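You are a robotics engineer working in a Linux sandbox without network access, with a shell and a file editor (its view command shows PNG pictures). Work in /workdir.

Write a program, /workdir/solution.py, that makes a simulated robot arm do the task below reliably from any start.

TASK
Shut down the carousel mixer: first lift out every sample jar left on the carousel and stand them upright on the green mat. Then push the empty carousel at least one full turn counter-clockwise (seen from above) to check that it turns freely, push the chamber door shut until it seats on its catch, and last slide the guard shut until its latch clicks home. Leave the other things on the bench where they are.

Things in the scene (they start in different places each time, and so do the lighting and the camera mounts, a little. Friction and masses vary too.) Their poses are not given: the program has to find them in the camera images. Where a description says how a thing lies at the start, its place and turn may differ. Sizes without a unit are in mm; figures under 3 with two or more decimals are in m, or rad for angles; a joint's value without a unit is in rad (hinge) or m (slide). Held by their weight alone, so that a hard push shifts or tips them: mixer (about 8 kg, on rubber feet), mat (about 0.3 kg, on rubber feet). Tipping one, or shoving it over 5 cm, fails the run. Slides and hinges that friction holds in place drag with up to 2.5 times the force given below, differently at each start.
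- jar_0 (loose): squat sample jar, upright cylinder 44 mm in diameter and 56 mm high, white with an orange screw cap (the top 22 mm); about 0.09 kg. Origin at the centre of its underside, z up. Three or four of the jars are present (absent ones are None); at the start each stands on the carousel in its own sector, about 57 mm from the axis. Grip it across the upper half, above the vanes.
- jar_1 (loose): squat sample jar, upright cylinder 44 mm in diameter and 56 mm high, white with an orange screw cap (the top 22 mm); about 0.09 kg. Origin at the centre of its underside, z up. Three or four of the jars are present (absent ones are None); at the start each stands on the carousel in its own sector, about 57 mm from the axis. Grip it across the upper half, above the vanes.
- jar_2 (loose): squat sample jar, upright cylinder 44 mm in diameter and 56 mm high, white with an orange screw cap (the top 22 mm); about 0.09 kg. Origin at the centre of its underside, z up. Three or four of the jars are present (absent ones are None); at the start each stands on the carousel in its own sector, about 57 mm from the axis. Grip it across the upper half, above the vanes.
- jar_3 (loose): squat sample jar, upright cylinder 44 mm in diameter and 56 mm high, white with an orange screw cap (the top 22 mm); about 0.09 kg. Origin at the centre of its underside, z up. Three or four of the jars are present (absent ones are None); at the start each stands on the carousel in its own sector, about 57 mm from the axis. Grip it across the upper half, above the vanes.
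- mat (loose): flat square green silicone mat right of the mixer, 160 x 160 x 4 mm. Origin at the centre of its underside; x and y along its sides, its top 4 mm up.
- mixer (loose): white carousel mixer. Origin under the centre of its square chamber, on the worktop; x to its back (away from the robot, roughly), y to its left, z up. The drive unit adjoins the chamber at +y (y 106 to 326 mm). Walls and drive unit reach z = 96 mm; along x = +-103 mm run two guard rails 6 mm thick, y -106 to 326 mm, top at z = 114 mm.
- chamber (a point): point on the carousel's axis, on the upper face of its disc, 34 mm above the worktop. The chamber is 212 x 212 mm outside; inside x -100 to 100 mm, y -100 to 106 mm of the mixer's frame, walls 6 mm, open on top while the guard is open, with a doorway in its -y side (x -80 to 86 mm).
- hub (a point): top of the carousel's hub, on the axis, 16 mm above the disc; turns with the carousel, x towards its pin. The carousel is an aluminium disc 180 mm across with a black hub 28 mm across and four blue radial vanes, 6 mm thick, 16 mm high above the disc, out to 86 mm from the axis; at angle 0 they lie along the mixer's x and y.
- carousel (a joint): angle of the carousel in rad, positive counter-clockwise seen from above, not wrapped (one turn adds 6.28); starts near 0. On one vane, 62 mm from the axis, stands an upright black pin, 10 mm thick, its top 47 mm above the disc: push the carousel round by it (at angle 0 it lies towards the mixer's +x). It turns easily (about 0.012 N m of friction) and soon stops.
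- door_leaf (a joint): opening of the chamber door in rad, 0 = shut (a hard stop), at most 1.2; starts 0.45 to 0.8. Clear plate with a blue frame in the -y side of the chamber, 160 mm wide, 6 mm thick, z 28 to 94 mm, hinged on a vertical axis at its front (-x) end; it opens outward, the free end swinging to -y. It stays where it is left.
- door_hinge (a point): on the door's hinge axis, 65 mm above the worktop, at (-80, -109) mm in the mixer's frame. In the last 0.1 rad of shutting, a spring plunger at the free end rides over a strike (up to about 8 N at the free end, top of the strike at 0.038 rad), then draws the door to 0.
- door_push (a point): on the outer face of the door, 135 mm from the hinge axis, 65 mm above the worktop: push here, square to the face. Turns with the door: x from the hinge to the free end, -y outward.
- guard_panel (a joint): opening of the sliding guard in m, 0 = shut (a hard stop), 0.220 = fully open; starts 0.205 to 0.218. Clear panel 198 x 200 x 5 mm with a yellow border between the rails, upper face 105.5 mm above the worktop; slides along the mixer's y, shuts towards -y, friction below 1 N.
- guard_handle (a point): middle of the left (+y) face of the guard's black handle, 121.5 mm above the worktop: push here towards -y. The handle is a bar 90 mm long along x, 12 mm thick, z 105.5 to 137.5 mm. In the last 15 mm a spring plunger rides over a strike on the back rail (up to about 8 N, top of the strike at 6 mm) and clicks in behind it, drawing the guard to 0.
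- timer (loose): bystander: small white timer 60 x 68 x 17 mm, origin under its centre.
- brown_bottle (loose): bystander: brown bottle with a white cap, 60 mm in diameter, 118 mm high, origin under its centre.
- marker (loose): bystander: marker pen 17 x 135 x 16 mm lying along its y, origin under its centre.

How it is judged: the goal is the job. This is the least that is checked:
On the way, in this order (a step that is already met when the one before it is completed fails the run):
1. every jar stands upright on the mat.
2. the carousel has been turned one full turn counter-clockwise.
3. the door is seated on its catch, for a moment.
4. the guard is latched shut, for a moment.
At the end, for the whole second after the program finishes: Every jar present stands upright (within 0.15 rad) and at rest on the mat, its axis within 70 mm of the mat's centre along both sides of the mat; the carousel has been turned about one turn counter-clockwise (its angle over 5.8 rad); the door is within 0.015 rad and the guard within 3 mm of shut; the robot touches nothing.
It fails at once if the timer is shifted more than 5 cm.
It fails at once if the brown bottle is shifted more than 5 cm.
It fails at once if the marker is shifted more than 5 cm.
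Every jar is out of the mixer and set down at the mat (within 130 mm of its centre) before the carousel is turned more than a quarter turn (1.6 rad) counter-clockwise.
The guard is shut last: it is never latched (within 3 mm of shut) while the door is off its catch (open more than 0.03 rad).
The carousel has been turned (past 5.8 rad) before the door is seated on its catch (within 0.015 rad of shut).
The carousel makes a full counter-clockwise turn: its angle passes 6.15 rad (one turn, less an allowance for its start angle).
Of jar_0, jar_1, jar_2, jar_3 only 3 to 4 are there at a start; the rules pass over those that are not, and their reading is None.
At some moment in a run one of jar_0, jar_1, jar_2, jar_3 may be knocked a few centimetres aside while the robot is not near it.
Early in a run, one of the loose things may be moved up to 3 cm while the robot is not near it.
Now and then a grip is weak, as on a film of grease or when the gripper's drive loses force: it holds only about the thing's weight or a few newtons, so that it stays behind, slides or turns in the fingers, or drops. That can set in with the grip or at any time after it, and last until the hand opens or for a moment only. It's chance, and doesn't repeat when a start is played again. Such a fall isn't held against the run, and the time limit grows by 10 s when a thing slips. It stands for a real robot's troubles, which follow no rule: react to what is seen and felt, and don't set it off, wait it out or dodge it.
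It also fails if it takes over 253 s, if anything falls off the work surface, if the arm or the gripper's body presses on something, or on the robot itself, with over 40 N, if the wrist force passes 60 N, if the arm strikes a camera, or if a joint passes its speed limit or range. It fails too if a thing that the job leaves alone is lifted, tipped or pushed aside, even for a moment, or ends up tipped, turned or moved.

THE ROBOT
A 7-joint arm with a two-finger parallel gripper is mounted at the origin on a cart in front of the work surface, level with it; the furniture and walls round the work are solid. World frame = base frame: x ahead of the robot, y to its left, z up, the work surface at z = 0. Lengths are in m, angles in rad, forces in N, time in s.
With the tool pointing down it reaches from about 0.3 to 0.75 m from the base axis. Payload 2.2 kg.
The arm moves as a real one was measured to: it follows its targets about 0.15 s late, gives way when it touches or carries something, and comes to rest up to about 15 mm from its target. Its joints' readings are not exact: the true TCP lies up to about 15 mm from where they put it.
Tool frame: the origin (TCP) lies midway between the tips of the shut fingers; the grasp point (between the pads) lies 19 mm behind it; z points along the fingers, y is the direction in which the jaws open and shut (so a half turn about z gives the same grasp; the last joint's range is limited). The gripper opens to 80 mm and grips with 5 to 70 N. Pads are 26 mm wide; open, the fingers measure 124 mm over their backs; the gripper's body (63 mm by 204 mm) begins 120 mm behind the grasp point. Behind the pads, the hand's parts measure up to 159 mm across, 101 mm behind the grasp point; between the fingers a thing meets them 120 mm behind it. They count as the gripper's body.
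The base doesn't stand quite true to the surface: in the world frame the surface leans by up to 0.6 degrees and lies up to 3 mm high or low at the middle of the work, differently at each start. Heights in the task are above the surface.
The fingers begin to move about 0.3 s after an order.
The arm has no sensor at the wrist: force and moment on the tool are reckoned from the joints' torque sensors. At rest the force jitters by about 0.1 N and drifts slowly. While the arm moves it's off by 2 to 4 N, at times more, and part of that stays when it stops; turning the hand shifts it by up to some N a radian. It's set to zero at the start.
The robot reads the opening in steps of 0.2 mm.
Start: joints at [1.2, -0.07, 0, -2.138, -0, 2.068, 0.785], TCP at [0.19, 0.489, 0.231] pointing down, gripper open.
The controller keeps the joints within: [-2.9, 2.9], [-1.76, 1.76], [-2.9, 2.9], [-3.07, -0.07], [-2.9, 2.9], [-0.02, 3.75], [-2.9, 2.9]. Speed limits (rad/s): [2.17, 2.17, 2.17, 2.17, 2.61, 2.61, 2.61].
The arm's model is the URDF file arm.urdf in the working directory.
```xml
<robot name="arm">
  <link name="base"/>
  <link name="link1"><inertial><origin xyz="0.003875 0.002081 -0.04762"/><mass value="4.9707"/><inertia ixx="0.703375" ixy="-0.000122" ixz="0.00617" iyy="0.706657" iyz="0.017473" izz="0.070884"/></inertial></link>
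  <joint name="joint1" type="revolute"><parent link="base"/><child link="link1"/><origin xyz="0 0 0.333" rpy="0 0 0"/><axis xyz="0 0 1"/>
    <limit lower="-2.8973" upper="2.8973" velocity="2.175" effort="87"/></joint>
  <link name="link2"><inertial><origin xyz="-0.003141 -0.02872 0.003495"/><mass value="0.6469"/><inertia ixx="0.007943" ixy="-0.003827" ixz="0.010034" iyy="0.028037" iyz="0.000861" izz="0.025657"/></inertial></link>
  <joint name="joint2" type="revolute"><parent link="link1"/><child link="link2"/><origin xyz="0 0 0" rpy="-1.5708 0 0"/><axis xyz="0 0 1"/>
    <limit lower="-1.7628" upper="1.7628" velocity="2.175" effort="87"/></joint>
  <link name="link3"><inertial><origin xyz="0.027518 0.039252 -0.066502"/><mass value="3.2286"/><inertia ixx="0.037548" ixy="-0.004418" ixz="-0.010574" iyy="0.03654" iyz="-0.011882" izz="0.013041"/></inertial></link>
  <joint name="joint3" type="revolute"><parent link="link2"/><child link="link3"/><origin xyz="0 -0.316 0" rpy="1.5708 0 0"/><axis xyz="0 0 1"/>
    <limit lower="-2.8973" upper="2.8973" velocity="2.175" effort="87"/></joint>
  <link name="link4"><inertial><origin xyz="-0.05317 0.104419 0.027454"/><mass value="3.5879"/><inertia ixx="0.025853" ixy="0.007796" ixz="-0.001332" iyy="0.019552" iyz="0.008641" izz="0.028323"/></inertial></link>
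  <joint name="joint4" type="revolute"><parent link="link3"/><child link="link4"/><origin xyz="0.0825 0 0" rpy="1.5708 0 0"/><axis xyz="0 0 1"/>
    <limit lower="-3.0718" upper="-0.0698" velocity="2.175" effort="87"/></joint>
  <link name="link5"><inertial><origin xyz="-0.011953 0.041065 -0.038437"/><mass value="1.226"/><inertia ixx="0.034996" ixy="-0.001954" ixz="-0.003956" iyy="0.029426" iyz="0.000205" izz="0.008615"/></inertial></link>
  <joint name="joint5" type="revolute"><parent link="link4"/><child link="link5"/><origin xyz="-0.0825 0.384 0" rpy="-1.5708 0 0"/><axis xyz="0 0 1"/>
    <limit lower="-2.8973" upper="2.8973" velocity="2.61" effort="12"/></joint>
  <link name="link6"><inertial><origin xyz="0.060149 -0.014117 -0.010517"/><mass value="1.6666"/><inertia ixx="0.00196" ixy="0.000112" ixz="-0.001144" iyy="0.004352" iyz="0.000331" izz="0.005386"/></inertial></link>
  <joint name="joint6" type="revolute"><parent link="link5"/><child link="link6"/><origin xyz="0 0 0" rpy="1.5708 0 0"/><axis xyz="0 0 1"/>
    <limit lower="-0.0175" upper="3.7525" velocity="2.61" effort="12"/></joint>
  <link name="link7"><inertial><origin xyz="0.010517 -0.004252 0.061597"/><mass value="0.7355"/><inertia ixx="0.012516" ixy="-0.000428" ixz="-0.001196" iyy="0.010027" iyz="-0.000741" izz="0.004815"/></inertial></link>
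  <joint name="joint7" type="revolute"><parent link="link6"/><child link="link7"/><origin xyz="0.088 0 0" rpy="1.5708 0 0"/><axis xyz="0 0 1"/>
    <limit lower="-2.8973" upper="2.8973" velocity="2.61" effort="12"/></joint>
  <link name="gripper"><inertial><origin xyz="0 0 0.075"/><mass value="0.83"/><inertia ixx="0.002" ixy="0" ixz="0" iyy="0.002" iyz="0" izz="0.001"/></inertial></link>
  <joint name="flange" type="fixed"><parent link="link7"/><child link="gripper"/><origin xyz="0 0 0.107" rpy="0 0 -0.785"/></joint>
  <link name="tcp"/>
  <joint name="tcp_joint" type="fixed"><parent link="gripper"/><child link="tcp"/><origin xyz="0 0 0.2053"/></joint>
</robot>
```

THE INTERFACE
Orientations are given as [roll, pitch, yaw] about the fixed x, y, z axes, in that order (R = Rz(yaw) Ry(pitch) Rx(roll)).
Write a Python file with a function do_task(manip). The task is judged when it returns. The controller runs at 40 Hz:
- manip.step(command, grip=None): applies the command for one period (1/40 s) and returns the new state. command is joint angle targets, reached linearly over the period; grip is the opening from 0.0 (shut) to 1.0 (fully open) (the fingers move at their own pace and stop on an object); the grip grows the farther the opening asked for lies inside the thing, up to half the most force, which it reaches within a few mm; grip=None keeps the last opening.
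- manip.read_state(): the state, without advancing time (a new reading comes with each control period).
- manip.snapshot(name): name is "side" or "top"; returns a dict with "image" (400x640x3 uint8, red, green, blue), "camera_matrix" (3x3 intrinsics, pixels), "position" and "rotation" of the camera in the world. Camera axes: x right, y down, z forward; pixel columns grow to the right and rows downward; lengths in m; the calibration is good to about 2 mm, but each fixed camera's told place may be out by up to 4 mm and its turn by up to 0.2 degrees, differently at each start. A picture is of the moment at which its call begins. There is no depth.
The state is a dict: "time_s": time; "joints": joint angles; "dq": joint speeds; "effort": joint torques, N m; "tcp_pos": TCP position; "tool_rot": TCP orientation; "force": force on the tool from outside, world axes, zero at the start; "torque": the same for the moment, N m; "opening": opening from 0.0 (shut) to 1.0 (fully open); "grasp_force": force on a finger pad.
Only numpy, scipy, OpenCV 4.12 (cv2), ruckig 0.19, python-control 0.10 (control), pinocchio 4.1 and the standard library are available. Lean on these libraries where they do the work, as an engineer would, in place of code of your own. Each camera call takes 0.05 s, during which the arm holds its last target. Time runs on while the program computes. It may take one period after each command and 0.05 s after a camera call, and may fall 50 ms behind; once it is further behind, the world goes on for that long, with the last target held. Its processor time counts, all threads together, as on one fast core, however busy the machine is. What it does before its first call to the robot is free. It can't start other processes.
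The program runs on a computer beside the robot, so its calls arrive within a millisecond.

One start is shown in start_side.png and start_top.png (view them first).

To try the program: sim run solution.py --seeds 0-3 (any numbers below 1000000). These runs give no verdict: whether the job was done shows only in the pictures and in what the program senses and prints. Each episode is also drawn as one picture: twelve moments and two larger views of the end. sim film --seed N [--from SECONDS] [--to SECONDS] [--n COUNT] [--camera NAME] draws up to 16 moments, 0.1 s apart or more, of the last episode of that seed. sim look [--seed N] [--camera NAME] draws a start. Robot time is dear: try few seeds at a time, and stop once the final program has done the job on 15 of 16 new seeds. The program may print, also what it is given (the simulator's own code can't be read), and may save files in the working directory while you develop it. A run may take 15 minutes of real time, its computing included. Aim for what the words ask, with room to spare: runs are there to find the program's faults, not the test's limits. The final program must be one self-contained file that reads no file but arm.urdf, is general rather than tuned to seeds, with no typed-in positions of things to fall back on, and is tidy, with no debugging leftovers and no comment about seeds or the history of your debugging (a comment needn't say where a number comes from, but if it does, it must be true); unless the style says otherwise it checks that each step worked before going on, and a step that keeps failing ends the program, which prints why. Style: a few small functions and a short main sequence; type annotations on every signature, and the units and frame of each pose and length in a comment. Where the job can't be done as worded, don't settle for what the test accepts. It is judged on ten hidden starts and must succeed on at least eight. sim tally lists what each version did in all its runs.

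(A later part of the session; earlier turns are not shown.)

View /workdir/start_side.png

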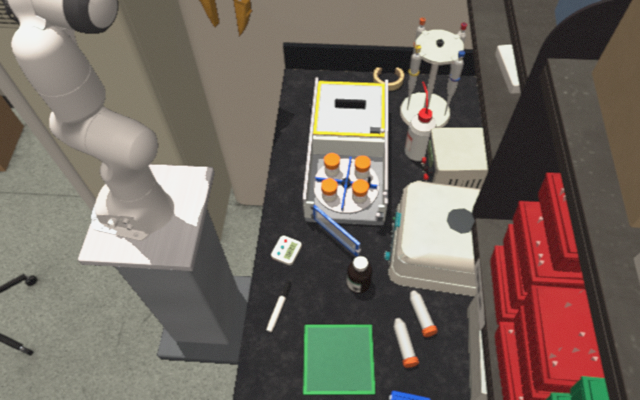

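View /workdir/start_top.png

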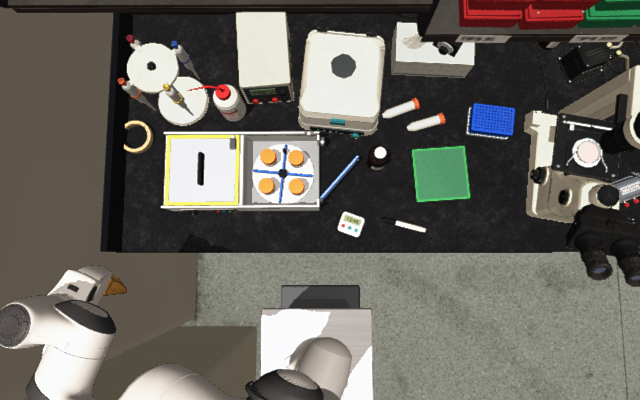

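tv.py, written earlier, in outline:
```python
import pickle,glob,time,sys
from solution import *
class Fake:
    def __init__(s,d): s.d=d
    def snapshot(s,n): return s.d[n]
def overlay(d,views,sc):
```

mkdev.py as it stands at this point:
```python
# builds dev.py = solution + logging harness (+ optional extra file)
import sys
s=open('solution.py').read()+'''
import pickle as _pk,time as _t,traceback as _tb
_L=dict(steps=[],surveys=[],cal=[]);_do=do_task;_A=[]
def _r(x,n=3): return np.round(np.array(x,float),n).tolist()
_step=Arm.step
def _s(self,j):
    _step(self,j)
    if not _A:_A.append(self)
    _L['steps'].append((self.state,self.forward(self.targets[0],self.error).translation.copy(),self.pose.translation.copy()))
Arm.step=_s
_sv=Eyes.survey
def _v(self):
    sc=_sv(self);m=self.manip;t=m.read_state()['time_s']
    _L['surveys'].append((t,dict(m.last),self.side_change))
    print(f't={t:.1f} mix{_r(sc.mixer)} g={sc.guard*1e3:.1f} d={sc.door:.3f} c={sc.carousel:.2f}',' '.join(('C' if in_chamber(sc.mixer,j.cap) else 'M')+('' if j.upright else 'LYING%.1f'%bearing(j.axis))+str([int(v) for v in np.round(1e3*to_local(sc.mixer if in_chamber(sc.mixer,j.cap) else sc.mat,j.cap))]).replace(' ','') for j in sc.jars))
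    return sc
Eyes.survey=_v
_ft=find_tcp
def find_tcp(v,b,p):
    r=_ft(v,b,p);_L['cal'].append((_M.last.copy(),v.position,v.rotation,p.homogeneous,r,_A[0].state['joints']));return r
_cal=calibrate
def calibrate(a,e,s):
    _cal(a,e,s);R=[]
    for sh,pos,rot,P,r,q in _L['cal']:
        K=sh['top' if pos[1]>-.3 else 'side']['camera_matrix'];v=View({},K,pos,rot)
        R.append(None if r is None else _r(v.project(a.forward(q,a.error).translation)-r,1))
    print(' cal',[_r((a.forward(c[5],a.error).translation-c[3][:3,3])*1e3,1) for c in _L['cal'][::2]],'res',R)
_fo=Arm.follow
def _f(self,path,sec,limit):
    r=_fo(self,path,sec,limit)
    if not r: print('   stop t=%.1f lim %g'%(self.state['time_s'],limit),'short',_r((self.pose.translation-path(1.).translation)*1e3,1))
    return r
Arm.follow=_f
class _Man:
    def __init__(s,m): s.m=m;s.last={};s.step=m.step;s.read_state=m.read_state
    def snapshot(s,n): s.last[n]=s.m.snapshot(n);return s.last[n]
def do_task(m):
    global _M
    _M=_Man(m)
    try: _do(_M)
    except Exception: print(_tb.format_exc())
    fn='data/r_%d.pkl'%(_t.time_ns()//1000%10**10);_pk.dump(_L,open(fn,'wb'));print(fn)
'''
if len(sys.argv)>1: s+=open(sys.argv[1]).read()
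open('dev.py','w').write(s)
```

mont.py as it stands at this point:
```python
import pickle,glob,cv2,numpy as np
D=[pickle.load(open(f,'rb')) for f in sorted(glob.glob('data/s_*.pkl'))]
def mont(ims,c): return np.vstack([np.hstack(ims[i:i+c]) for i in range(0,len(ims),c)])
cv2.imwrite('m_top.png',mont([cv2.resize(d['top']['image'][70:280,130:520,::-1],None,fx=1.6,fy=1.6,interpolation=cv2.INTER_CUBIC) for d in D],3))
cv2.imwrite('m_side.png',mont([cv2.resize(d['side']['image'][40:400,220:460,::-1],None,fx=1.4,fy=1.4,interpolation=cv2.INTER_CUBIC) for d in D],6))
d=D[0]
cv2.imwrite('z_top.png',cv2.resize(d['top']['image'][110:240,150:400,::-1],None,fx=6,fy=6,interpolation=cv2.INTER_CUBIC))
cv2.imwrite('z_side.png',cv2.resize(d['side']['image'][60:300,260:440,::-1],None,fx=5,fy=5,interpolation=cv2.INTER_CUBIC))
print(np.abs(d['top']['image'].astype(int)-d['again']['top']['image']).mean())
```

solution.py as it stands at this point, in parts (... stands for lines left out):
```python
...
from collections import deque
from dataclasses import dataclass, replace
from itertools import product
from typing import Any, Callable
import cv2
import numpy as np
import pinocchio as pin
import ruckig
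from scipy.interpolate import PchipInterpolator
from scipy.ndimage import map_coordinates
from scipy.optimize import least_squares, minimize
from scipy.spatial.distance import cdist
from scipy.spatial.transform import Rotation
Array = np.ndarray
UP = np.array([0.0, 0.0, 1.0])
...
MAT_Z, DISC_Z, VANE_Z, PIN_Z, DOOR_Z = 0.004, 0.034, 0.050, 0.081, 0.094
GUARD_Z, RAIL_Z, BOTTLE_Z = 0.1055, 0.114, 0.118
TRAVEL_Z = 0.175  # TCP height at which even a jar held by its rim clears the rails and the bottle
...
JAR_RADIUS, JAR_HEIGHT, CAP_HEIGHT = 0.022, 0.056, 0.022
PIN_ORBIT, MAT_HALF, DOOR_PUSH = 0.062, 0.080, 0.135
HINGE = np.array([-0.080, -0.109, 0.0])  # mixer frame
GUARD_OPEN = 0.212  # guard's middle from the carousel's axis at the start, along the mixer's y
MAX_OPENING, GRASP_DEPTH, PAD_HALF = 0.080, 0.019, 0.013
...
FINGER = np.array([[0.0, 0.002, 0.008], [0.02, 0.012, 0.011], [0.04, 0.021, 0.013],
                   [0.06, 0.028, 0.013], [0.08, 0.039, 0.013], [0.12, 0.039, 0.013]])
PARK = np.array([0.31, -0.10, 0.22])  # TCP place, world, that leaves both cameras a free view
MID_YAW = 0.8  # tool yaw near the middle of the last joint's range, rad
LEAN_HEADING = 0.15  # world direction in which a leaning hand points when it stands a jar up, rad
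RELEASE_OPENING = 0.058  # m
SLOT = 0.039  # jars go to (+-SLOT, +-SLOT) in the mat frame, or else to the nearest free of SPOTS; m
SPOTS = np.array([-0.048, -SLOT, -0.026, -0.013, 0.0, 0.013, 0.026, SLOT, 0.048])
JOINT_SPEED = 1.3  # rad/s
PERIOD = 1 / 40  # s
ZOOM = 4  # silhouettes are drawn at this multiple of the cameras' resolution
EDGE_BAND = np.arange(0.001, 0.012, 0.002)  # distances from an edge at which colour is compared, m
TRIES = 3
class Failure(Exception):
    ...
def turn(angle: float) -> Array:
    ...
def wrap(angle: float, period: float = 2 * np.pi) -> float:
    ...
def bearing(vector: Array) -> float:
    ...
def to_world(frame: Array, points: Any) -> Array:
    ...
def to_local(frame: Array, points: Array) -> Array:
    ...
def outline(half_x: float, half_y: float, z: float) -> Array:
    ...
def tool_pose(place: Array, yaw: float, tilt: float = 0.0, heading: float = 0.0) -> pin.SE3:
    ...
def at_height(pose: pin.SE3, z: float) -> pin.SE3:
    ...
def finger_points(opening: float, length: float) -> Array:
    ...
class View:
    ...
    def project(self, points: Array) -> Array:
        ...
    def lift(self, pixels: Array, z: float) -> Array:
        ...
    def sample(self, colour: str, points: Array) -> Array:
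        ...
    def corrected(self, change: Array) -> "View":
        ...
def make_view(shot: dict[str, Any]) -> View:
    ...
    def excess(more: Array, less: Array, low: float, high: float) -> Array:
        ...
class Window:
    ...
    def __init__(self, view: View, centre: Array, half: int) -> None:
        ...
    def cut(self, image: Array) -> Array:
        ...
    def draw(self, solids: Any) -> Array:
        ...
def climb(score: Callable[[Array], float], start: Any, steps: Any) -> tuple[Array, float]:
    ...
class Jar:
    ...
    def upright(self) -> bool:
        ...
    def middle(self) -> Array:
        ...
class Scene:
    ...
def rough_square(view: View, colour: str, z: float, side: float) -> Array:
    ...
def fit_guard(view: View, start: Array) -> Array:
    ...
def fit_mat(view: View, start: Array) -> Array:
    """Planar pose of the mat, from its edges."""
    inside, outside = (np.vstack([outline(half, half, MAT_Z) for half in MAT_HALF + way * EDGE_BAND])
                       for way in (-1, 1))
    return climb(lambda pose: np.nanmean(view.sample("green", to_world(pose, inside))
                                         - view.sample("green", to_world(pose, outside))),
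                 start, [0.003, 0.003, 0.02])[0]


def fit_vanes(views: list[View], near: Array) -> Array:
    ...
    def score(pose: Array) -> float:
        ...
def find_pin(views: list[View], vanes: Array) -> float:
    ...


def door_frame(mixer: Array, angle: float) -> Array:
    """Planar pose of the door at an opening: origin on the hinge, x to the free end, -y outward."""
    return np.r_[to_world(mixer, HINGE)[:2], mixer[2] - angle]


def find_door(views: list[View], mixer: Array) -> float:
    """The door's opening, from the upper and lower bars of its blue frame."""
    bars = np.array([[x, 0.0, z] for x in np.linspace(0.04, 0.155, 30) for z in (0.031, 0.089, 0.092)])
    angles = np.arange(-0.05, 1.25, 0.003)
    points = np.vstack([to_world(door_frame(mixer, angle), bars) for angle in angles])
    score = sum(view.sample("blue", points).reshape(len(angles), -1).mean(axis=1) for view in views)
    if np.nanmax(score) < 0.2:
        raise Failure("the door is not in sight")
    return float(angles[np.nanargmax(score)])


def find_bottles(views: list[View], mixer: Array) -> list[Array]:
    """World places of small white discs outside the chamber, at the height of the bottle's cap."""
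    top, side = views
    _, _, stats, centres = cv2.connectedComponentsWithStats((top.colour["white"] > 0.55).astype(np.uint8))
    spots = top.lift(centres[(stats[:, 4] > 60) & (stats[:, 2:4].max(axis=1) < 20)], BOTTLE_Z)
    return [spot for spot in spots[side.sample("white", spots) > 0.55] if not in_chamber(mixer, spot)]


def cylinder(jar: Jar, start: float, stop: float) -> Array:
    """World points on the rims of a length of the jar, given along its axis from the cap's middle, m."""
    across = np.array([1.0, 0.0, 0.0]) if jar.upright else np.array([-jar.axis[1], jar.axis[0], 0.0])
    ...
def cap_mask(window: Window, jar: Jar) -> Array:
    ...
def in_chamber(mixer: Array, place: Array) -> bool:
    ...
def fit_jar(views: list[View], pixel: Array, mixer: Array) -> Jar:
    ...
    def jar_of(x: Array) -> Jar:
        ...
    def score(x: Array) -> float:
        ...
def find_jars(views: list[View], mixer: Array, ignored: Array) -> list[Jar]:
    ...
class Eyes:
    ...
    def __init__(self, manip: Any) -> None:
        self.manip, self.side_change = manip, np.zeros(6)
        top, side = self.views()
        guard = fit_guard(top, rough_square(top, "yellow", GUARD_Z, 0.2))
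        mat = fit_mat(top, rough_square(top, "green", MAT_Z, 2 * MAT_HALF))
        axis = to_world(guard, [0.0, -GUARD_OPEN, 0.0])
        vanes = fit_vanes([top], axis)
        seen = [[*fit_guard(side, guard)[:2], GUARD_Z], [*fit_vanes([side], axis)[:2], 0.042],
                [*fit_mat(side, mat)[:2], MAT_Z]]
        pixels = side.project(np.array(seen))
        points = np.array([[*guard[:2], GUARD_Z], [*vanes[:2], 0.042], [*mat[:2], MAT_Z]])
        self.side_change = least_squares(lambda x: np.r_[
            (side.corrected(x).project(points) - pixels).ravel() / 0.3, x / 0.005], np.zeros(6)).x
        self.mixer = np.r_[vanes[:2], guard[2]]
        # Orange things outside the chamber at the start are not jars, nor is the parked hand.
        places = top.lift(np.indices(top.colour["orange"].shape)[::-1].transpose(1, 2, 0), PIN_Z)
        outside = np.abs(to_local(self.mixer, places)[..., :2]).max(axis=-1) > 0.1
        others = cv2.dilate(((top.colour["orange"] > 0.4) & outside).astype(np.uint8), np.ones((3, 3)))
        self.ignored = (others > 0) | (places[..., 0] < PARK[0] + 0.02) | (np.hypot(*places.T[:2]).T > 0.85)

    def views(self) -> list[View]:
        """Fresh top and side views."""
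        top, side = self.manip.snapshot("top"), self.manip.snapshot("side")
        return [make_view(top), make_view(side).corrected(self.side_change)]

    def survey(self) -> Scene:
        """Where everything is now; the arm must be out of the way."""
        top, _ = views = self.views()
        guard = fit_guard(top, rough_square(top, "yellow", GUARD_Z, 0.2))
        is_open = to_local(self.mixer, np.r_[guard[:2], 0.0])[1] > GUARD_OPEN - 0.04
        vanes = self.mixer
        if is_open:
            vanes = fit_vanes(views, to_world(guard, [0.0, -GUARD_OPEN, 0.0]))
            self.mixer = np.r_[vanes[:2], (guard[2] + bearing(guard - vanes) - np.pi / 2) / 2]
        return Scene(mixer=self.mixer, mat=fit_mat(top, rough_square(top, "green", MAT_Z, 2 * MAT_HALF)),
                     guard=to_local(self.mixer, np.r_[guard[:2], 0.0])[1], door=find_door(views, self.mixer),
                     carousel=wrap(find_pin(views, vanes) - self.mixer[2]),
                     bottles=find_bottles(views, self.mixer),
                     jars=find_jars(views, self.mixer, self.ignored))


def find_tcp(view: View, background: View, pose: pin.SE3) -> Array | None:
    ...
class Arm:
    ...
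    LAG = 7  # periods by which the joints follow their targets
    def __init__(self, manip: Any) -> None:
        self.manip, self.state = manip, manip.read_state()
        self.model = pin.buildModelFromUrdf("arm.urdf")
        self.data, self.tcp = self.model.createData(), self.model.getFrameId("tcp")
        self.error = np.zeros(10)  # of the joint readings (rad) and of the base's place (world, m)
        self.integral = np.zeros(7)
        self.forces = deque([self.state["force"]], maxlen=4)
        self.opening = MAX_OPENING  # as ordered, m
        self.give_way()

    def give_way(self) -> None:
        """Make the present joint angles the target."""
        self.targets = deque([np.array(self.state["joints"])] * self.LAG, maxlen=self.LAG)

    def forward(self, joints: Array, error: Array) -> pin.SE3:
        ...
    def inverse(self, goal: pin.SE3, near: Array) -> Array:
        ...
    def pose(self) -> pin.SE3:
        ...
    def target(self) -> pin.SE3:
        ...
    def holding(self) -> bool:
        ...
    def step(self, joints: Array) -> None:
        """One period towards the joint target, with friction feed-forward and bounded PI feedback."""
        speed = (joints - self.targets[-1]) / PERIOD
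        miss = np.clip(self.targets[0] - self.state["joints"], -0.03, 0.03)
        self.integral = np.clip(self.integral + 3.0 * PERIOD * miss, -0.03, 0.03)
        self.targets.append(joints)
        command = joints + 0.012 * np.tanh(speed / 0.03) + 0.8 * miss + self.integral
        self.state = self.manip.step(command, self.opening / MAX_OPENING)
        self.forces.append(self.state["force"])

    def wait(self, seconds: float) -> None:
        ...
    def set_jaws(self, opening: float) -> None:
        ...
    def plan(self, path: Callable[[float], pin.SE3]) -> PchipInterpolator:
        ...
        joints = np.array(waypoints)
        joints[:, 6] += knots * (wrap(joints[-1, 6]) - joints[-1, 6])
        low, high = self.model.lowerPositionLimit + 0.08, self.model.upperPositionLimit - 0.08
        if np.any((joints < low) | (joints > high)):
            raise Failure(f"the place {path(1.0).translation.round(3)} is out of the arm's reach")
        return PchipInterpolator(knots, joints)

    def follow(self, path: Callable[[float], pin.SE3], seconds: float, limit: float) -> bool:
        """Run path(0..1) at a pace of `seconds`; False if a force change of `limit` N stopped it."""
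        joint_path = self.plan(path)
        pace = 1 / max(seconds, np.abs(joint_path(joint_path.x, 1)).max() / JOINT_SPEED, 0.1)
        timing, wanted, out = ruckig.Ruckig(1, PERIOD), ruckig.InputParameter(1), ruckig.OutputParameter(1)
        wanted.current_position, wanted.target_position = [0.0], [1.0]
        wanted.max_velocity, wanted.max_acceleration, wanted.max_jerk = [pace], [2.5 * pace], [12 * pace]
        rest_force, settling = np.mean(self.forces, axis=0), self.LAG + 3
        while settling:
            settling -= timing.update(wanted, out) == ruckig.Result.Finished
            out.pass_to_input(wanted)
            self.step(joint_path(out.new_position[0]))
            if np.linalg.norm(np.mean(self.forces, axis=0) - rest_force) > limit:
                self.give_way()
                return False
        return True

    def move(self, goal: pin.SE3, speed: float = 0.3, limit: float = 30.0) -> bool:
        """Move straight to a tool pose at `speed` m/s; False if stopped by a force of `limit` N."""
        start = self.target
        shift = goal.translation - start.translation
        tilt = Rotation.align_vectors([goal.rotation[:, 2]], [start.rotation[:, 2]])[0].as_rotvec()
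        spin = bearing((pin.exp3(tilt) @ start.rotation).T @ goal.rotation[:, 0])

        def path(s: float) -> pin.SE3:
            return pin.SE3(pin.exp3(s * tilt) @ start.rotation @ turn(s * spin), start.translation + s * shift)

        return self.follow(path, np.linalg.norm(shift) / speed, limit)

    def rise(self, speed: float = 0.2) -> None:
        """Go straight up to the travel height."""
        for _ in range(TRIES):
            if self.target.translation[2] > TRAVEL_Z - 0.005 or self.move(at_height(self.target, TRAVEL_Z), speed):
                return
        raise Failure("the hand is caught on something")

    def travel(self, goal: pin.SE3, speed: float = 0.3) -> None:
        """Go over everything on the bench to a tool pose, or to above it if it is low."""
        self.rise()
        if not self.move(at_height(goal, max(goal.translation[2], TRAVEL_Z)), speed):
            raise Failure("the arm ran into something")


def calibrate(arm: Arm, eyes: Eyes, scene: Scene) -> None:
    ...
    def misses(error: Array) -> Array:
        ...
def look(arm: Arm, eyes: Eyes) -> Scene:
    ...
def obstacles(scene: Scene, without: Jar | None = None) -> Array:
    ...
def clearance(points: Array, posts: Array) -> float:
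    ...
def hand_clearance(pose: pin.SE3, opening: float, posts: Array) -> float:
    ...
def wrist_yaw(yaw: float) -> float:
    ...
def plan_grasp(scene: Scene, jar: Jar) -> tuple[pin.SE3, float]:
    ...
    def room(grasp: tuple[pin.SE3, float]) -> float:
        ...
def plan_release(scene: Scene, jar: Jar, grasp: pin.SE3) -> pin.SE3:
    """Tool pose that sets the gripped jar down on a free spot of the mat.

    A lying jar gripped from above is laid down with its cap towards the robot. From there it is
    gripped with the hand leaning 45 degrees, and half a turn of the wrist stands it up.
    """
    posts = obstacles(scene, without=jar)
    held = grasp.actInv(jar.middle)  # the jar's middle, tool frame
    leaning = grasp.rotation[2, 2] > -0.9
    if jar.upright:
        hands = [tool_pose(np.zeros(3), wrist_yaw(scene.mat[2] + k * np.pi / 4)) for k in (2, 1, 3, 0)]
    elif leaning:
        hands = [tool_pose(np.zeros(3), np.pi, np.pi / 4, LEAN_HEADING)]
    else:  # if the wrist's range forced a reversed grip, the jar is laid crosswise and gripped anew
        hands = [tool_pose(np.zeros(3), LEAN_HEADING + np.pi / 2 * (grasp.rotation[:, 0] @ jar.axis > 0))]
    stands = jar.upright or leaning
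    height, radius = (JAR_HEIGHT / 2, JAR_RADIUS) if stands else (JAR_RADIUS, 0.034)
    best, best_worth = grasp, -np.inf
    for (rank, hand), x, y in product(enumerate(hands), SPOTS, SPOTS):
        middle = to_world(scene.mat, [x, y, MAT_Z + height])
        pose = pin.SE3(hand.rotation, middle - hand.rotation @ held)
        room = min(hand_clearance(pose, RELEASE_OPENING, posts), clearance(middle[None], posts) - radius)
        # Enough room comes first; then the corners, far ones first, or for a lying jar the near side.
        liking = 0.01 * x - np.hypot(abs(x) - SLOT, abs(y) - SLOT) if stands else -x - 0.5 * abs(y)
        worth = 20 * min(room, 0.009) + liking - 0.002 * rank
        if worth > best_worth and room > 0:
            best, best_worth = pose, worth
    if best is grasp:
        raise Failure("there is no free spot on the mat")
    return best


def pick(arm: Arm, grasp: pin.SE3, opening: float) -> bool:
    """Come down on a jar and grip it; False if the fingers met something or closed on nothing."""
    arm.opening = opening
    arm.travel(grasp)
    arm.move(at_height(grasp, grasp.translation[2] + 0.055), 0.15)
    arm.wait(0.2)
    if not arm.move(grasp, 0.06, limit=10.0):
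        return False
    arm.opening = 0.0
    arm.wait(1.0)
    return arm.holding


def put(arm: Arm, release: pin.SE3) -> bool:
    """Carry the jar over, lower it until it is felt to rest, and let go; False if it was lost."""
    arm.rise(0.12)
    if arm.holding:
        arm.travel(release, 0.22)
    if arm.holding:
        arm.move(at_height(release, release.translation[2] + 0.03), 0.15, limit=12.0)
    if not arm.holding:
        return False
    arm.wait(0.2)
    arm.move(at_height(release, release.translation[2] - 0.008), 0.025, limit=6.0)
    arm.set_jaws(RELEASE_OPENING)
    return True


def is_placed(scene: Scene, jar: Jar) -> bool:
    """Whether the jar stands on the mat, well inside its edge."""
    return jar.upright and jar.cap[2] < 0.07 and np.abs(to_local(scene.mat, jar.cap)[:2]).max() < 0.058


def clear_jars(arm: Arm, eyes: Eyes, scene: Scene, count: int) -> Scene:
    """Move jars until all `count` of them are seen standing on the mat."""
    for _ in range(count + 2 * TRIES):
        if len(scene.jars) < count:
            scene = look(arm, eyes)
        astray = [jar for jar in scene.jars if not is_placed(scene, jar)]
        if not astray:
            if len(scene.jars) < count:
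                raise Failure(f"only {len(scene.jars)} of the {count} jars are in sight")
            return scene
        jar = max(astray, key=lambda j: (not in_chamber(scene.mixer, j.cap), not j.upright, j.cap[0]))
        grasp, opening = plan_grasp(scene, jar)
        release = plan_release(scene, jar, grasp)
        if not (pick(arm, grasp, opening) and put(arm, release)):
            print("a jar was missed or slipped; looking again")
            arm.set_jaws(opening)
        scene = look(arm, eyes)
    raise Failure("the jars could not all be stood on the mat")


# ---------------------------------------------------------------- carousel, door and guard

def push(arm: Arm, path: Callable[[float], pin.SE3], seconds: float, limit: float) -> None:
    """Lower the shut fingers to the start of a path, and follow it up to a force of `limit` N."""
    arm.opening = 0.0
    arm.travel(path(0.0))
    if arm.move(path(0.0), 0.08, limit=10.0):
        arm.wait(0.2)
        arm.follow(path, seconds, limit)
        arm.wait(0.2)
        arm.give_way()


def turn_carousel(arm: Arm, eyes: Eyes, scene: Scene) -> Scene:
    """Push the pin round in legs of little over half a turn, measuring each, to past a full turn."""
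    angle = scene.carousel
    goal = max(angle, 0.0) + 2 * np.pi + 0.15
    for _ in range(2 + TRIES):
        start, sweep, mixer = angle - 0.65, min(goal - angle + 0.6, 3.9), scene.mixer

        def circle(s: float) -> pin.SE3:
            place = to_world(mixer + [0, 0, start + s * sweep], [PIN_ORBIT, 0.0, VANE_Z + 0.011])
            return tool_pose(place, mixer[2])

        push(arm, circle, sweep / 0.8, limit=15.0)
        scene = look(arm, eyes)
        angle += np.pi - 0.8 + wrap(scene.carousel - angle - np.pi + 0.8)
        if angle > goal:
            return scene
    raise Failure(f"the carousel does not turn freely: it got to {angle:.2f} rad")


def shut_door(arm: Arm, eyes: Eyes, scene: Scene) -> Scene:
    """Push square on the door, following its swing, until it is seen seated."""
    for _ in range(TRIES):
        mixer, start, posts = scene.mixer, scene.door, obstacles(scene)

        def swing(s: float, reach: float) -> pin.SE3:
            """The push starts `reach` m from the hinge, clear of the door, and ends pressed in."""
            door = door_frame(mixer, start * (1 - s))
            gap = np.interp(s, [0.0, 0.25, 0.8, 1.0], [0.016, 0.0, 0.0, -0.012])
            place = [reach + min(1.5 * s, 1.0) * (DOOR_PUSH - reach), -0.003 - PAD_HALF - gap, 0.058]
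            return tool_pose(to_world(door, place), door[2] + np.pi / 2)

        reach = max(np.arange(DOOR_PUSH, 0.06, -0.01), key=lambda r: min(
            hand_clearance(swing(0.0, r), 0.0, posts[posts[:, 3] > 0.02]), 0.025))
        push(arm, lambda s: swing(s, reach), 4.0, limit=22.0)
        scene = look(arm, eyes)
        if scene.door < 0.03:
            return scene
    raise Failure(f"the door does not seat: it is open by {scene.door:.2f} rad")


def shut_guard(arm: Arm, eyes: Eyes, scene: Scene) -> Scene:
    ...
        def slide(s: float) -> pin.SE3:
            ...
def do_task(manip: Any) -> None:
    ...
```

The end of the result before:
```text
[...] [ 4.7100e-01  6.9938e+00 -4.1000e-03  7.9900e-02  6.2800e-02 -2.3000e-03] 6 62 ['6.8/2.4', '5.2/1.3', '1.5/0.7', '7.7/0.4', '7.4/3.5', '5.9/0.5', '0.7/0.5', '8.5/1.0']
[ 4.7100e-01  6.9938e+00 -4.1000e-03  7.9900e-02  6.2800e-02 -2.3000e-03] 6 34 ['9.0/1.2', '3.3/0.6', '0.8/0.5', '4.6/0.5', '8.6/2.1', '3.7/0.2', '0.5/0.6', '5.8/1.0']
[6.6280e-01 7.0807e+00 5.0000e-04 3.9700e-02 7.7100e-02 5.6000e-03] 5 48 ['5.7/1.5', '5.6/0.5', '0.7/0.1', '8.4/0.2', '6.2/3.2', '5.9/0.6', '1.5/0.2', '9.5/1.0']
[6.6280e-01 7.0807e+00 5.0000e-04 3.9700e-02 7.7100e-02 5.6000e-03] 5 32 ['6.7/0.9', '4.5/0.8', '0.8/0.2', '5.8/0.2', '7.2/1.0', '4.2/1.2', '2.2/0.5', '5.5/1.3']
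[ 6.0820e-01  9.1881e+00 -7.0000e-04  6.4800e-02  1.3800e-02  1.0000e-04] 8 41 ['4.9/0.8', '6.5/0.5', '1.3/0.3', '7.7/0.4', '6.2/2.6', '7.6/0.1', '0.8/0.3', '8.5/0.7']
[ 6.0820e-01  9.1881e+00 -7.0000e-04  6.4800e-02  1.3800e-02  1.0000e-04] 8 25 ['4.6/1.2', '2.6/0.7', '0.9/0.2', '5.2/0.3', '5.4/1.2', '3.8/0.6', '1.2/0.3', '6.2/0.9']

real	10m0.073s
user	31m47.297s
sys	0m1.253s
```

```bash
cd /workdir; python - <<'E'
s=open('solution.py').read()
def rep(a,b):
    global s
    assert a in s,a
    s=s.replace(a,b)
def between(a,b,new):
    global s
    i=s.index(a);j=s.index(b,i);s=s[:i]+new+s[j:]
rep("LAG = 7","LAG = 8")
rep("        self.integral = np.zeros(7)\n","")
rep('''        """Make the present joint angles the target."""
''','''        """Stop pressing: make the present joint angles the target."""
        self.integral = np.zeros(7)
''')
between('        """One period towards','        self.state = self.manip.step','''        """One period towards the joint target, with bounded PID feedback on the lagged target."""
        miss = np.clip(self.targets[0] - self.state["joints"], -0.03, 0.03)
        speed_miss = (self.targets[1] - self.targets[0]) / PERIOD - self.state["dq"]
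        self.integral = np.clip(self.integral + 8.0 * PERIOD * miss, -0.04, 0.04)
        self.targets.append(joints)
        command = joints + 0.6 * miss + self.integral + 0.065 * np.clip(speed_miss, -0.3, 0.3)
''')
rep('''limit: float) -> bool:
        """Run path(0..1) at a pace of `seconds`; False if a force change of `limit` N stopped it."""''','''limit: float) -> float:
        """Run path(0..1) in about `seconds`, or until the force changes by `limit` N; how far it got."""''')
rep('''                return False
        return True

    def move''','''                return min(out.new_position[0], 0.99)
        return 1.0

    def move''')
rep("np.linalg.norm(shift) / speed, limit)","np.linalg.norm(shift) / speed, limit) == 1.0")
between('    def rise(','    def travel','''    def rise(self, speed: float = 0.15) -> None:
        """Go straight up to the travel height, gently at first as the joints' friction bends a quick start."""
        start = self.target
        z, way = start.translation[2], TRAVEL_Z - start.translation[2]
        if way > 0.01 and self.follow(lambda s: at_height(start, z + way * s * s), way / speed, 30.0) < 1:
            raise Failure("the hand is caught on something")

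''')
rep("arm.rise(0.12)","arm.rise(0.1)")
between('def push(','def shut_door','''def push(arm: Arm, path: Callable[[float], pin.SE3], seconds: float, limit: float) -> None:
    """Lower the shut fingers to the start of a path, follow it up to a force of `limit` N, and back off."""
    arm.opening = 0.0
    arm.travel(path(0.0))
    if arm.move(path(0.0), 0.08, limit=10.0):
        reached = arm.follow(path, seconds, limit)
        arm.give_way()
        arm.move(path(max(reached - 0.7 / seconds, 0.0)), 0.08, limit=2 * limit)


def turn_carousel(arm: Arm, eyes: Eyes, scene: Scene) -> Scene:
    """Push the pin round in legs of about half a turn, measuring each, to past a full turn."""
    angle = scene.carousel
    goal = max(angle, 0.0) + 2 * np.pi + 0.15
    for _ in range(2 + TRIES):
        # The back of a finger is kept square to the pin's way, or the pin would wedge against it.
        axis, start = scene.mixer[:2], scene.mixer[2] + angle - 0.6
        yaw = wrap(start + 0.15, np.pi)
        sweep = min(goal - angle + 0.55, 3.9, 3.5 - yaw)

        def circle(s: float) -> pin.SE3:
            place = to_world(np.r_[axis, start + s * sweep], [PIN_ORBIT, 0.0, VANE_Z + 0.011])
            return tool_pose(place, yaw + s * sweep)

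        push(arm, circle, sweep / 0.8, limit=18.0)
        scene = look(arm, eyes)
        angle += (scene.carousel - angle + 1.0) % (2 * np.pi) - 1.0
        if angle > goal:
            return scene
    raise Failure(f"the carousel does not turn freely: it got to {angle:.2f} rad")


''')
rep("for way in (-1, 1))","for way in (-1, 1))")
open('solution.py','w').write(s)
s=open('mkdev.py').read().replace("if not r: print","if r<1: print");open('mkdev.py','w').write(s)
E
python - <<'E'
from tv import *
import matplotlib; matplotlib.use('Agg'); import matplotlib.pyplot as plt
L=pickle.load(open('data/r_9079716759.pkl','rb'))
items=[(d,ch) for t,d,ch in L['surveys']];e0=Eyes(Fake(items[0][0]));mix=e0.survey().mixer
cases=[([make_view(d['top']),make_view(d['side']).corrected(ch)],mix) for d,ch in [items[i] for i in(0,2,5,8,9,10)]]
for f in sorted(glob.glob('data/s_*.pkl')):
    d=pickle.load(open(f,'rb'));e=Eyes(Fake(d));cases.append((e.views(),e.survey().mixer))
f,ax=plt.subplots(3,6,figsize=(20,10))
for a,(V,m) in zip(ax.ravel(),cases):
    a0=find_door(V,m);A=a0+np.arange(-.12,.12,.003)
    for v,col,z,st in((0,'blue',.09,'b'),(0,'bright',.09,'k'),(1,'blue',.09,'g'),(1,'blue',.032,'r')):
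        a.plot(A,[V[v].sample(col,to_world(door_frame(m,x),[[r,0,z] for r in np.linspace(.07,.15,30)])).mean() for x in A],st)
    a.axvline(a0);a.grid()
plt.tight_layout();plt.savefig('a.png',dpi=90)
E
```

View /workdir/a.png

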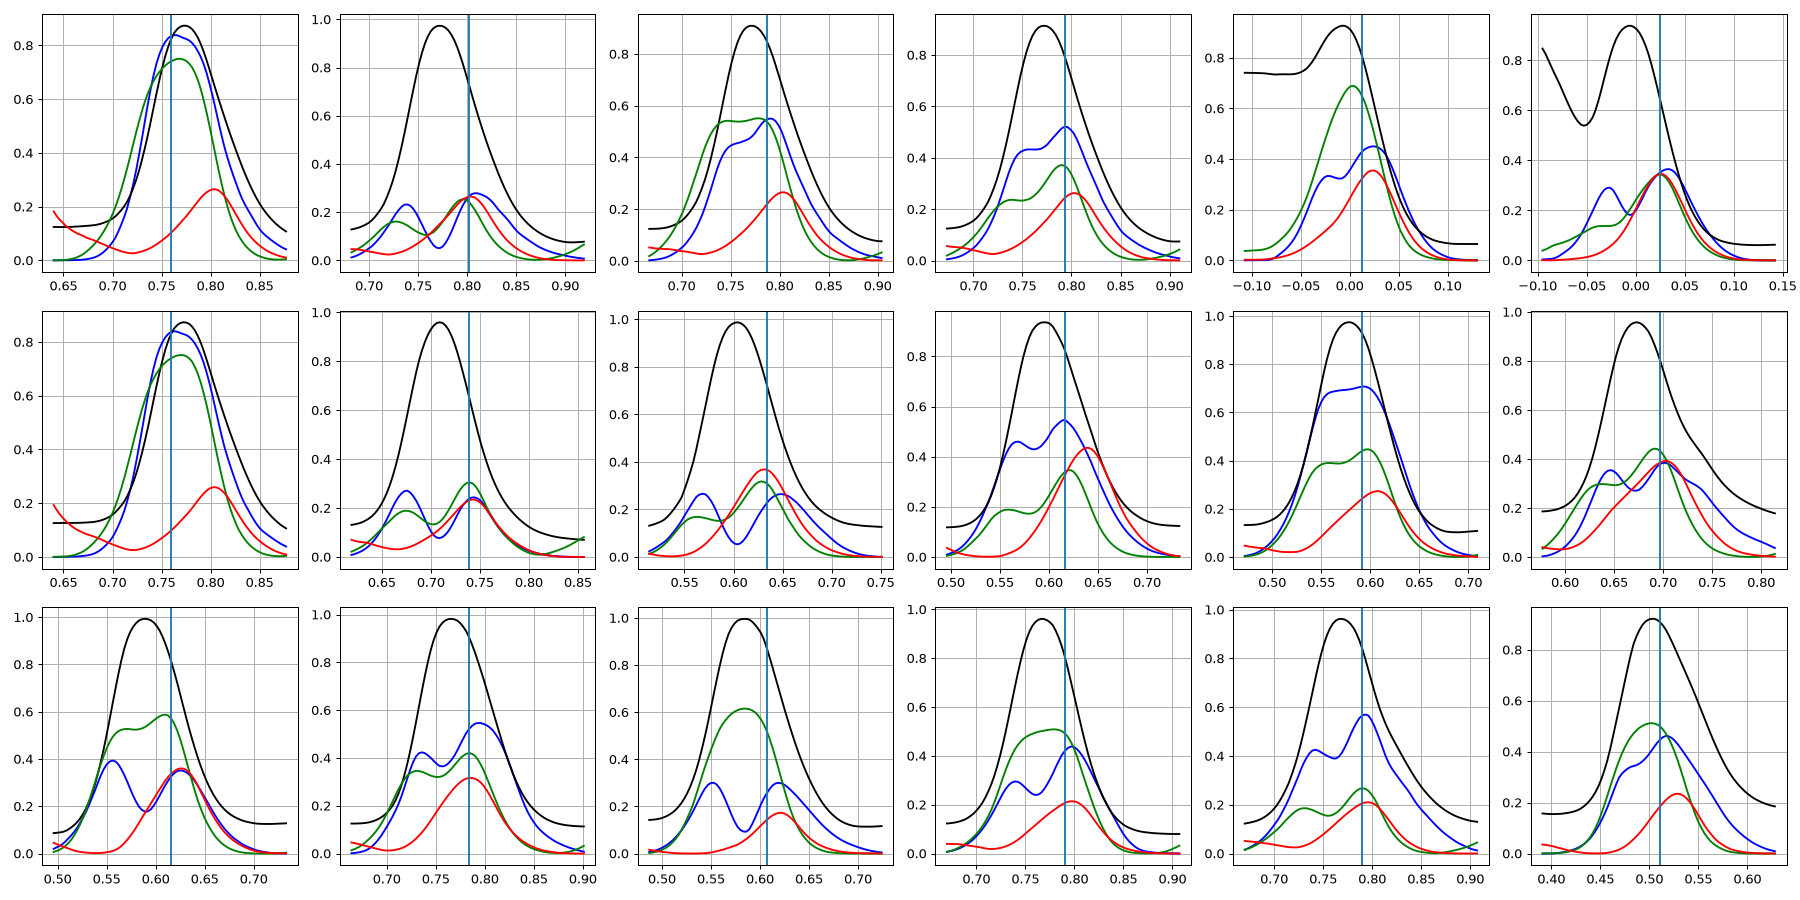

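```bash
cd /workdir; cat > ed.py <<'E'
class Ed:
    def __init__(s): s.s=open('solution.py').read()
    def rep(s,a,b):
        assert a in s.s,a
        s.s=s.s.replace(a,b)
    def between(s,a,b,new):
        i=s.s.index(a);j=s.s.index(b,i);s.s=s.s[:i]+new+s.s[j:]
    def save(s): open('solution.py','w').write(s.s)
E
python - <<'E'
from ed import Ed
e=Ed()
e.between('def find_door','def find_bottles','''def find_door(views: list[View], mixer: Array) -> float:
    """The door's opening: roughly from its blue frame, then from its outer edge against the dark bench."""
    def along(view: View, colour: str, angles: Array, y: float, z: float) -> Array:
        bar = [[x, y, z] for x in np.linspace(0.07, 0.15, 24)]
        points = np.vstack([to_world(door_frame(mixer, angle), bar) for angle in angles])
        return view.sample(colour, points).reshape(len(angles), -1).mean(axis=1)

    angles = np.arange(-0.02, 1.25, 0.01)
    blue = sum(along(view, "blue", angles, 0.0, z) for view in views for z in (0.031, 0.090))
    if blue.max() < 0.3:
        raise Failure("the door is not in sight")
    angles = angles[blue.argmax()] + np.arange(-0.06, 0.03, 0.002)
    inner, outer = (along(views[0], "bright", angles, y, DOOR_Z) for y in (-0.001, -0.006))
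    return float(angles[np.argmax(inner - outer)])


''')
e.rep('''    def survey(self)''','''    def update_mat(self, scene: Scene) -> Scene:
        """The scene with only the mat and the jars round it looked at anew, as the arm is over the mixer."""
        views = self.views()
        mat = fit_mat(views[0], rough_square(views[0], "green", MAT_Z, 2 * MAT_HALF))
        far = np.linalg.norm(self.places[..., :2] - mat[:2], axis=-1) > 0.15
        return replace(scene, mat=mat, jars=find_jars(views, self.mixer, self.ignored | far))

    def survey(self)''')
e.rep("        places = top.lift(np.ind","        places = self.places = top.lift(np.ind")
e.between('    best, best_worth = grasp','def pick','''
    def rank(choice: tuple[int, float, float]) -> float:
        """Corners first, far before near; for a lying jar, the middle of the near side."""
        hand, x, y = choice
        return 0.002 * hand + (np.hypot(abs(x) - SLOT, abs(y) - SLOT) - 0.01 * x if stands else x + abs(y) / 2)

    for needed, (hand, x, y) in product((0.009, 0.003), sorted(product(range(len(hands)), SPOTS, SPOTS), key=rank)):
        middle = to_world(scene.mat, [x, y, MAT_Z + height])
        pose = pin.SE3(hands[hand].rotation, middle - hands[hand].rotation @ held)
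        if clearance(middle[None], posts) > radius + needed and hand_clearance(pose, RELEASE_OPENING, posts) > needed:
            return pose
    raise Failure("there is no free spot on the mat")


''')
e.between('def put(','def is_placed','''def put(arm: Arm, release: pin.SE3) -> bool:
    """Carry the jar over, lower it until it is felt to rest, and let go; False if lost or blocked."""
    z = release.translation[2]
    arm.travel(release, 0.22)
    if not (arm.holding and arm.move(at_height(release, z + 0.03), 0.12, limit=12.0) and arm.holding):
        return False
    for _ in range(2):  # an early touch is felt twice: the jar may have slid down, or it may be noise
        arm.wait(0.15)
        arm.move(at_height(release, z - 0.008), 0.025, limit=7.0)
        if arm.pose.translation[2] < z + 0.005:
            break
    arm.set_jaws(RELEASE_OPENING)
    return True


def move_jar(arm: Arm, eyes: Eyes, scene: Scene, jar: Jar) -> bool:
    """Take one jar to the mat; False if it was missed or slipped out."""
    grasp, opening = plan_grasp(scene, jar)
    if pick(arm, grasp, opening):
        for _ in range(TRIES):
            arm.rise(0.1)
            if not arm.holding:
                break
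            if in_chamber(scene.mixer, jar.cap):
                arm.travel(grasp)
                scene = eyes.update_mat(scene)
            if put(arm, plan_release(scene, jar, grasp)):
                return True
        else:
            raise Failure("the way down to the mat is blocked")
    arm.opening = opening
    arm.wait(0.6)
    return False


''')
e.between('        grasp, opening = plan_grasp(scene, jar)\n        release','        scene = look(arm, eyes)\n    raise Failure("the jars','''        if not move_jar(arm, eyes, scene, jar):
            print("a jar was missed or slipped; looking again")
''')
e.rep('''        self.rise()
        if not self.move(at_height(goal, max(goal.translation[2], TRAVEL_Z)), speed):''','''        self.rise()
        above = at_height(goal, max(goal.translation[2], TRAVEL_Z))
        if not (above.isApprox(self.target, 1e-3) or self.move(above, speed)):''')
e.rep("-0.012])","-0.010])")
e.save()
s=open('mkdev.py').read().replace("class _Man:",'''_mj=move_jar
def move_jar(a,e,sc,j):
    k=len(_L['steps']);r=_mj(a,e,sc,j);S=[s[0] for s in _L['steps'][k:]];G=np.array([s['grasp_force'] for s in S]);i=np.nonzero(G>3)[0]
    if len(i)>12:
        g=G[i[0]+6:i[-1]-3];o=np.array([s['opening']*80 for s in S[i[0]+6:i[-1]-3]])
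        if not r or g.min()<30 or np.ptp(o)>.7: print('   GRIP t=%.1f..%.1f F %.0f..%.0f open %.1f..%.1f'%(S[i[0]]['time_s'],S[i[-1]]['time_s'],g.min(),g.max(),o.min(),o.max()))
    return r
class _Man:''');open('mkdev.py','w').write(s)
E
python tv.py | grep -v '^ '| cut -c90-; python mkdev.py; time sim run dev.py --seeds 1-4
```

```text
 0.2136 d 0.778 c 0.061 [[0.577, -0.147, 0.118]]
 0.2067 d 0.714 c 0.020 [[0.615, -0.18, 0.118]]
 0.2107 d 0.612 c -0.080 [[0.587, -0.158, 0.118]]
2145 d 0.608 c -0.038 [[0.588, -0.194, 0.118]]
 0.2148 d 0.590 c 0.021 [[0.6, -0.175, 0.118]]
 0.2140 d 0.678 c 0.096 [[0.593, -0.147, 0.118]]
 0.2091 d 0.600 c -0.091 [[0.564, -0.209, 0.118]]
 0.2053 d 0.780 c -0.040 [[0.581, -0.173, 0.118]]
2102 d 0.598 c 0.072 [[0.582, -0.19, 0.118], [0.182, -0.203, 0.118]]
2158 d 0.776 c 0.046 [[0.638, -0.218, 0.118]]
 0.2043 d 0.774 c -0.073 [[0.543, -0.152, 0.118]]
 0.2136 d 0.524 c 0.001 [[0.569, -0.152, 0.118]]




seed 1: ran (142.32 s, 0.99 s of it while the program computed)
  peaks (forces smoothed over 0.04 s; joint_speed as a share of its limit): {'wrist_N': 22.14, 'joint_speed': 0.52}
  printed:
    t=0.4 mix[0.515, 0.129, 0.067] g=214.5 d=0.608 c=-0.04 C[41,39,79] C[45,-37,78] C[-42,-39,78]
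     cal [[-4.5, 2.4, -5.9], [-4.5, 7.3, -6.1], [-0.6, 11.6, -6.2]] res [[0.1, -0.5], [-0.6, -0.2], [-0.5, 0.1], [0.1, -0.0], [0.1, 0.2], [0.1, 0.3]]
    t=10.8 mix[0.515, 0.129, 0.067] g=214.6 d=0.608 c=-0.04 C[41,39,79] C[45,-37,78] C[-42,-39,78]
       stop t=26.2 lim 7 short [0.0, -0.3, 7.7]
    t=31.2 mix[0.515, 0.129, 0.067] g=214.5 d=0.608 c=-0.04 M[37,-33,50] C[41,39,79] C[-42,-39,78]
       stop t=47.0 lim 7 short [0.2, -0.2, 14.6]
       stop t=48.0 lim 7 short [0.0, 0.1, 14.0]
       GRIP t=37.6..48.3 F 7..35 open 39.7..42.2
    t=52.5 mix[0.515, 0.129, 0.067] g=214.6 d=0.608 c=-0.10 M[37,-33,50] M[37,46,51] C[-64,-26,78]
    a jar was missed or slipped; looking again
    t=63.3 mix[0.514, 0.129, 0.066] g=214.4 d=0.608 c=-0.10 M[37,-33,50] M[37,46,51] C[-63,-23,79]
       stop t=78.5 lim 7 short [0.2, 0.1, 7.7]
    t=83.1 mix[0.514, 0.129, 0.067] g=214.5 d=0.608 c=-0.10 M[37,-32,50] M[37,46,51] M[-39,-33,51]
    t=98.8 mix[0.515, 0.129, 0.067] g=214.7 d=0.608 c=-2.87 M[37,-32,50] M[37,46,51] M[-39,-33,51]
    t=113.9 mix[0.515, 0.129, 0.067] g=214.7 d=0.608 c=0.37 M[36,-32,50] M[37,46,51] M[-39,-33,51]
       stop t=122.1 lim 22 short [0.1, -20.4, 0.2]
    t=126.6 mix[0.515, 0.129, 0.067] g=214.7 d=0.008 c=0.37 M[37,-32,50] M[-39,-33,51] M[37,46,51]
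       stop t=136.5 lim 22 short [-0.4, 4.7, 0.1]
    t=140.9 mix[0.515, 0.129, 0.067] g=-0.5 d=0.008 c=1.57 M[37,-32,50] M[-39,-33,51] M[37,46,51]
    done: 3 jars on the mat, carousel turned, door and guard shut
    data/r_606377081.pkl
seed 2: ran (129.98 s, 0.76 s of it while the program computed)
  peaks (forces smoothed over 0.04 s; joint_speed as a share of its limit): {'wrist_N': 24.16, 'joint_speed': 0.53}
  printed:
    t=0.3 mix[0.52, 0.044, -0.103] g=206.7 d=0.714 c=0.02 C[42,-42,79] C[-40,44,79] C[-43,-42,79]
     cal [[1.4, 1.4, -7.7], [1.9, 5.5, -7.4], [4.4, 7.8, -7.8]] res [[0.1, -0.3], [-0.5, -0.1], [-0.2, -0.1], [0.1, -0.1], None, [-0.1, 0.2]]
    t=10.6 mix[0.52, 0.044, -0.103] g=206.7 d=0.714 c=0.02 C[43,-42,78] C[-40,44,79] C[-43,-42,79]
       stop t=25.8 lim 7 short [0.1, -0.1, 4.2]
    t=31.2 mix[0.52, 0.044, -0.103] g=206.9 d=0.714 c=0.02 M[38,-34,48] C[-40,44,79] C[-43,-42,79]
       stop t=46.4 lim 7 short [0.2, 0.0, 5.6]
    t=51.2 mix[0.52, 0.044, -0.103] g=207.0 d=0.712 c=0.02 M[38,43,49] M[12,1,48] C[-43,-42,78]
       stop t=66.5 lim 7 short [0.3, -0.1, 4.6]
    t=71.3 mix[0.52, 0.044, -0.103] g=207.0 d=0.710 c=0.02 M[-42,-39,48] M[38,43,49] M[12,1,48]
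    t=87.0 mix[0.519, 0.043, -0.104] g=207.4 d=0.708 c=-2.72 M[-42,-39,48] M[38,43,49] M[12,0,48]
    t=101.8 mix[0.519, 0.043, -0.104] g=207.4 d=0.708 c=0.38 M[-42,-39,48] M[38,43,49] M[12,1,48]
       stop t=110.1 lim 22 short [-0.4, -7.8, 0.5]
    t=114.8 mix[0.52, 0.045, -0.102] g=207.4 d=0.000 c=0.38 M[-42,-39,48] M[38,43,49] M[12,1,48]
       stop t=124.4 lim 22 short [0.9, 7.1, -0.1]
    t=128.5 mix[0.52, 0.045, -0.102] g=-0.5 d=0.004 c=0.00 M[-42,-39,48] M[12,1,48] M[38,43,49]
    done: 3 jars on the mat, carousel turned, door and guard shut
    data/r_564575907.pkl
seed 3: ran (129.74 s, 0.99 s of it while the program computed)
  peaks (forces smoothed over 0.04 s; joint_speed as a share of its limit): {'wrist_N': 22.95, 'joint_speed': 0.52}
  printed:
    t=0.4 mix[0.522, 0.107, -0.004] g=210.6 d=0.612 c=-0.08 C[-37,38,79] C[40,40,79] C[-43,-45,79]
     cal [[-3.3, -4.3, -4.7], [-1.7, -0.2, -4.8], [1.6, 3.3, -4.9]] res [[0.1, -0.3], [-0.2, -0.2], [-0.3, 0.1], [-0.0, -0.2], [0.0, 0.3], [0.2, 0.4]]
    t=10.4 mix[0.522, 0.107, -0.003] g=210.6 d=0.612 c=-0.08 C[-38,38,79] C[40,40,79] C[-43,-45,79]
       stop t=26.6 lim 7 short [0.0, 0.0, 7.6]
    t=31.4 mix[0.522, 0.107, -0.003] g=210.6 d=0.612 c=-0.14 M[36,-34,50] C[-36,39,80] C[-60,-29,79]
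       stop t=46.5 lim 7 short [0.0, 0.3, 8.0]
    t=51.1 mix[0.522, 0.107, -0.003] g=210.6 d=0.612 c=-0.14 M[36,-34,49] M[36,44,52] C[-60,-29,77]
       stop t=66.0 lim 7 short [0.4, 0.1, 5.8]
    t=70.6 mix[0.522, 0.107, -0.003] g=210.6 d=0.612 c=-0.14 M[36,-33,49] M[-39,-34,49] M[37,44,51]
    t=86.3 mix[0.522, 0.107, -0.003] g=210.7 d=0.612 c=-2.87 M[35,-33,49] M[-39,-34,49] M[36,44,51]
    t=101.3 mix[0.522, 0.107, -0.004] g=210.8 d=0.610 c=0.38 M[35,-33,49] M[-39,-34,49] M[37,44,51]
       stop t=109.7 lim 22 short [0.1, -9.2, 0.3]
    t=114.4 mix[0.522, 0.108, -0.004] g=210.7 d=0.004 c=0.38 M[36,-33,49] M[-39,-34,49] M[37,44,51]
       stop t=124.0 lim 22 short [0.1, 7.4, -0.1]
    t=128.3 mix[0.522, 0.108, -0.004] g=-0.2 d=0.004 c=1.57 M[35,-33,49] M[-39,-34,49] M[37,44,51]
    done: 3 jars on the mat, carousel turned, door and guard shut
    data/r_555780096.pkl
seed 4: ran (128.08 s, 0.86 s of it while the program computed)
  peaks (forces smoothed over 0.04 s; joint_speed as a share of its limit): {'wrist_N': 20.49, 'joint_speed': 0.53}
  printed:
    t=0.4 mix[0.515, 0.101, -0.109] g=214.8 d=0.588 c=0.02 C[40,39,79] C[-41,44,80] C[37,-41,79]
     cal [[-6.2, 0.1, -7.8], [-6.2, 4.1, -7.8], [-3.7, 6.9, -7.8]] res [[-0.1, -0.2], [-0.4, 0.1], [0.0, 0.2], [0.6, -0.1], [0.1, -0.1], [-0.2, -0.0]]
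    t=10.2 mix[0.515, 0.101, -0.109] g=214.7 d=0.590 c=0.02 C[40,39,79] C[-41,44,79] C[37,-41,78]
       stop t=25.7 lim 7 short [0.1, 0.0, 8.5]
    t=30.6 mix[0.515, 0.101, -0.108] g=214.7 d=0.590 c=0.02 M[38,-37,49] C[-41,44,79] C[37,-41,79]
       stop t=45.1 lim 7 short [0.1, -0.1, 8.7]
    t=49.7 mix[0.515, 0.101, -0.108] g=214.8 d=0.590 c=0.02 M[38,-37,49] M[37,45,50] C[-41,44,79]
       stop t=65.2 lim 7 short [0.2, 0.4, 8.2]
    t=69.8 mix[0.515, 0.101, -0.109] g=214.7 d=0.590 c=0.02 M[-39,-34,49] M[37,-37,49] M[37,45,50]
    t=85.5 mix[0.515, 0.101, -0.109] g=214.8 d=0.588 c=-2.71 M[-39,-34,49] M[37,-37,49] M[37,45,50]
    t=100.4 mix[0.515, 0.101, -0.109] g=214.7 d=0.588 c=0.40 M[-39,-34,49] M[37,-37,48] M[37,45,50]
       stop t=108.4 lim 22 short [-3.4, -20.2, 0.2]
    t=112.9 mix[0.515, 0.101, -0.109] g=214.7 d=0.004 c=0.40 M[-39,-34,49] M[37,-37,49] M[37,45,50]
       stop t=122.4 lim 22 short [1.0, 7.5, -0.0]
    t=126.6 mix[0.515, 0.101, -0.109] g=0.1 d=0.006 c=0.00 M[-39,-34,49] M[37,-37,49] M[37,45,50]
    done: 3 jars on the mat, carousel turned, door and guard shut
    data/r_565345229.pkl
seed 1 drawn, picture: /workdir/pics/film_20_1.png
seed 2 drawn, picture: /workdir/pics/film_20_2.png
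seed 3 drawn, picture: /workdir/pics/film_20_3.png
seed 4 drawn, picture: /workdir/pics/film_20_4.png
4 run

real	6m17.656s
user	0m0.063s
sys	0m0.014s
```

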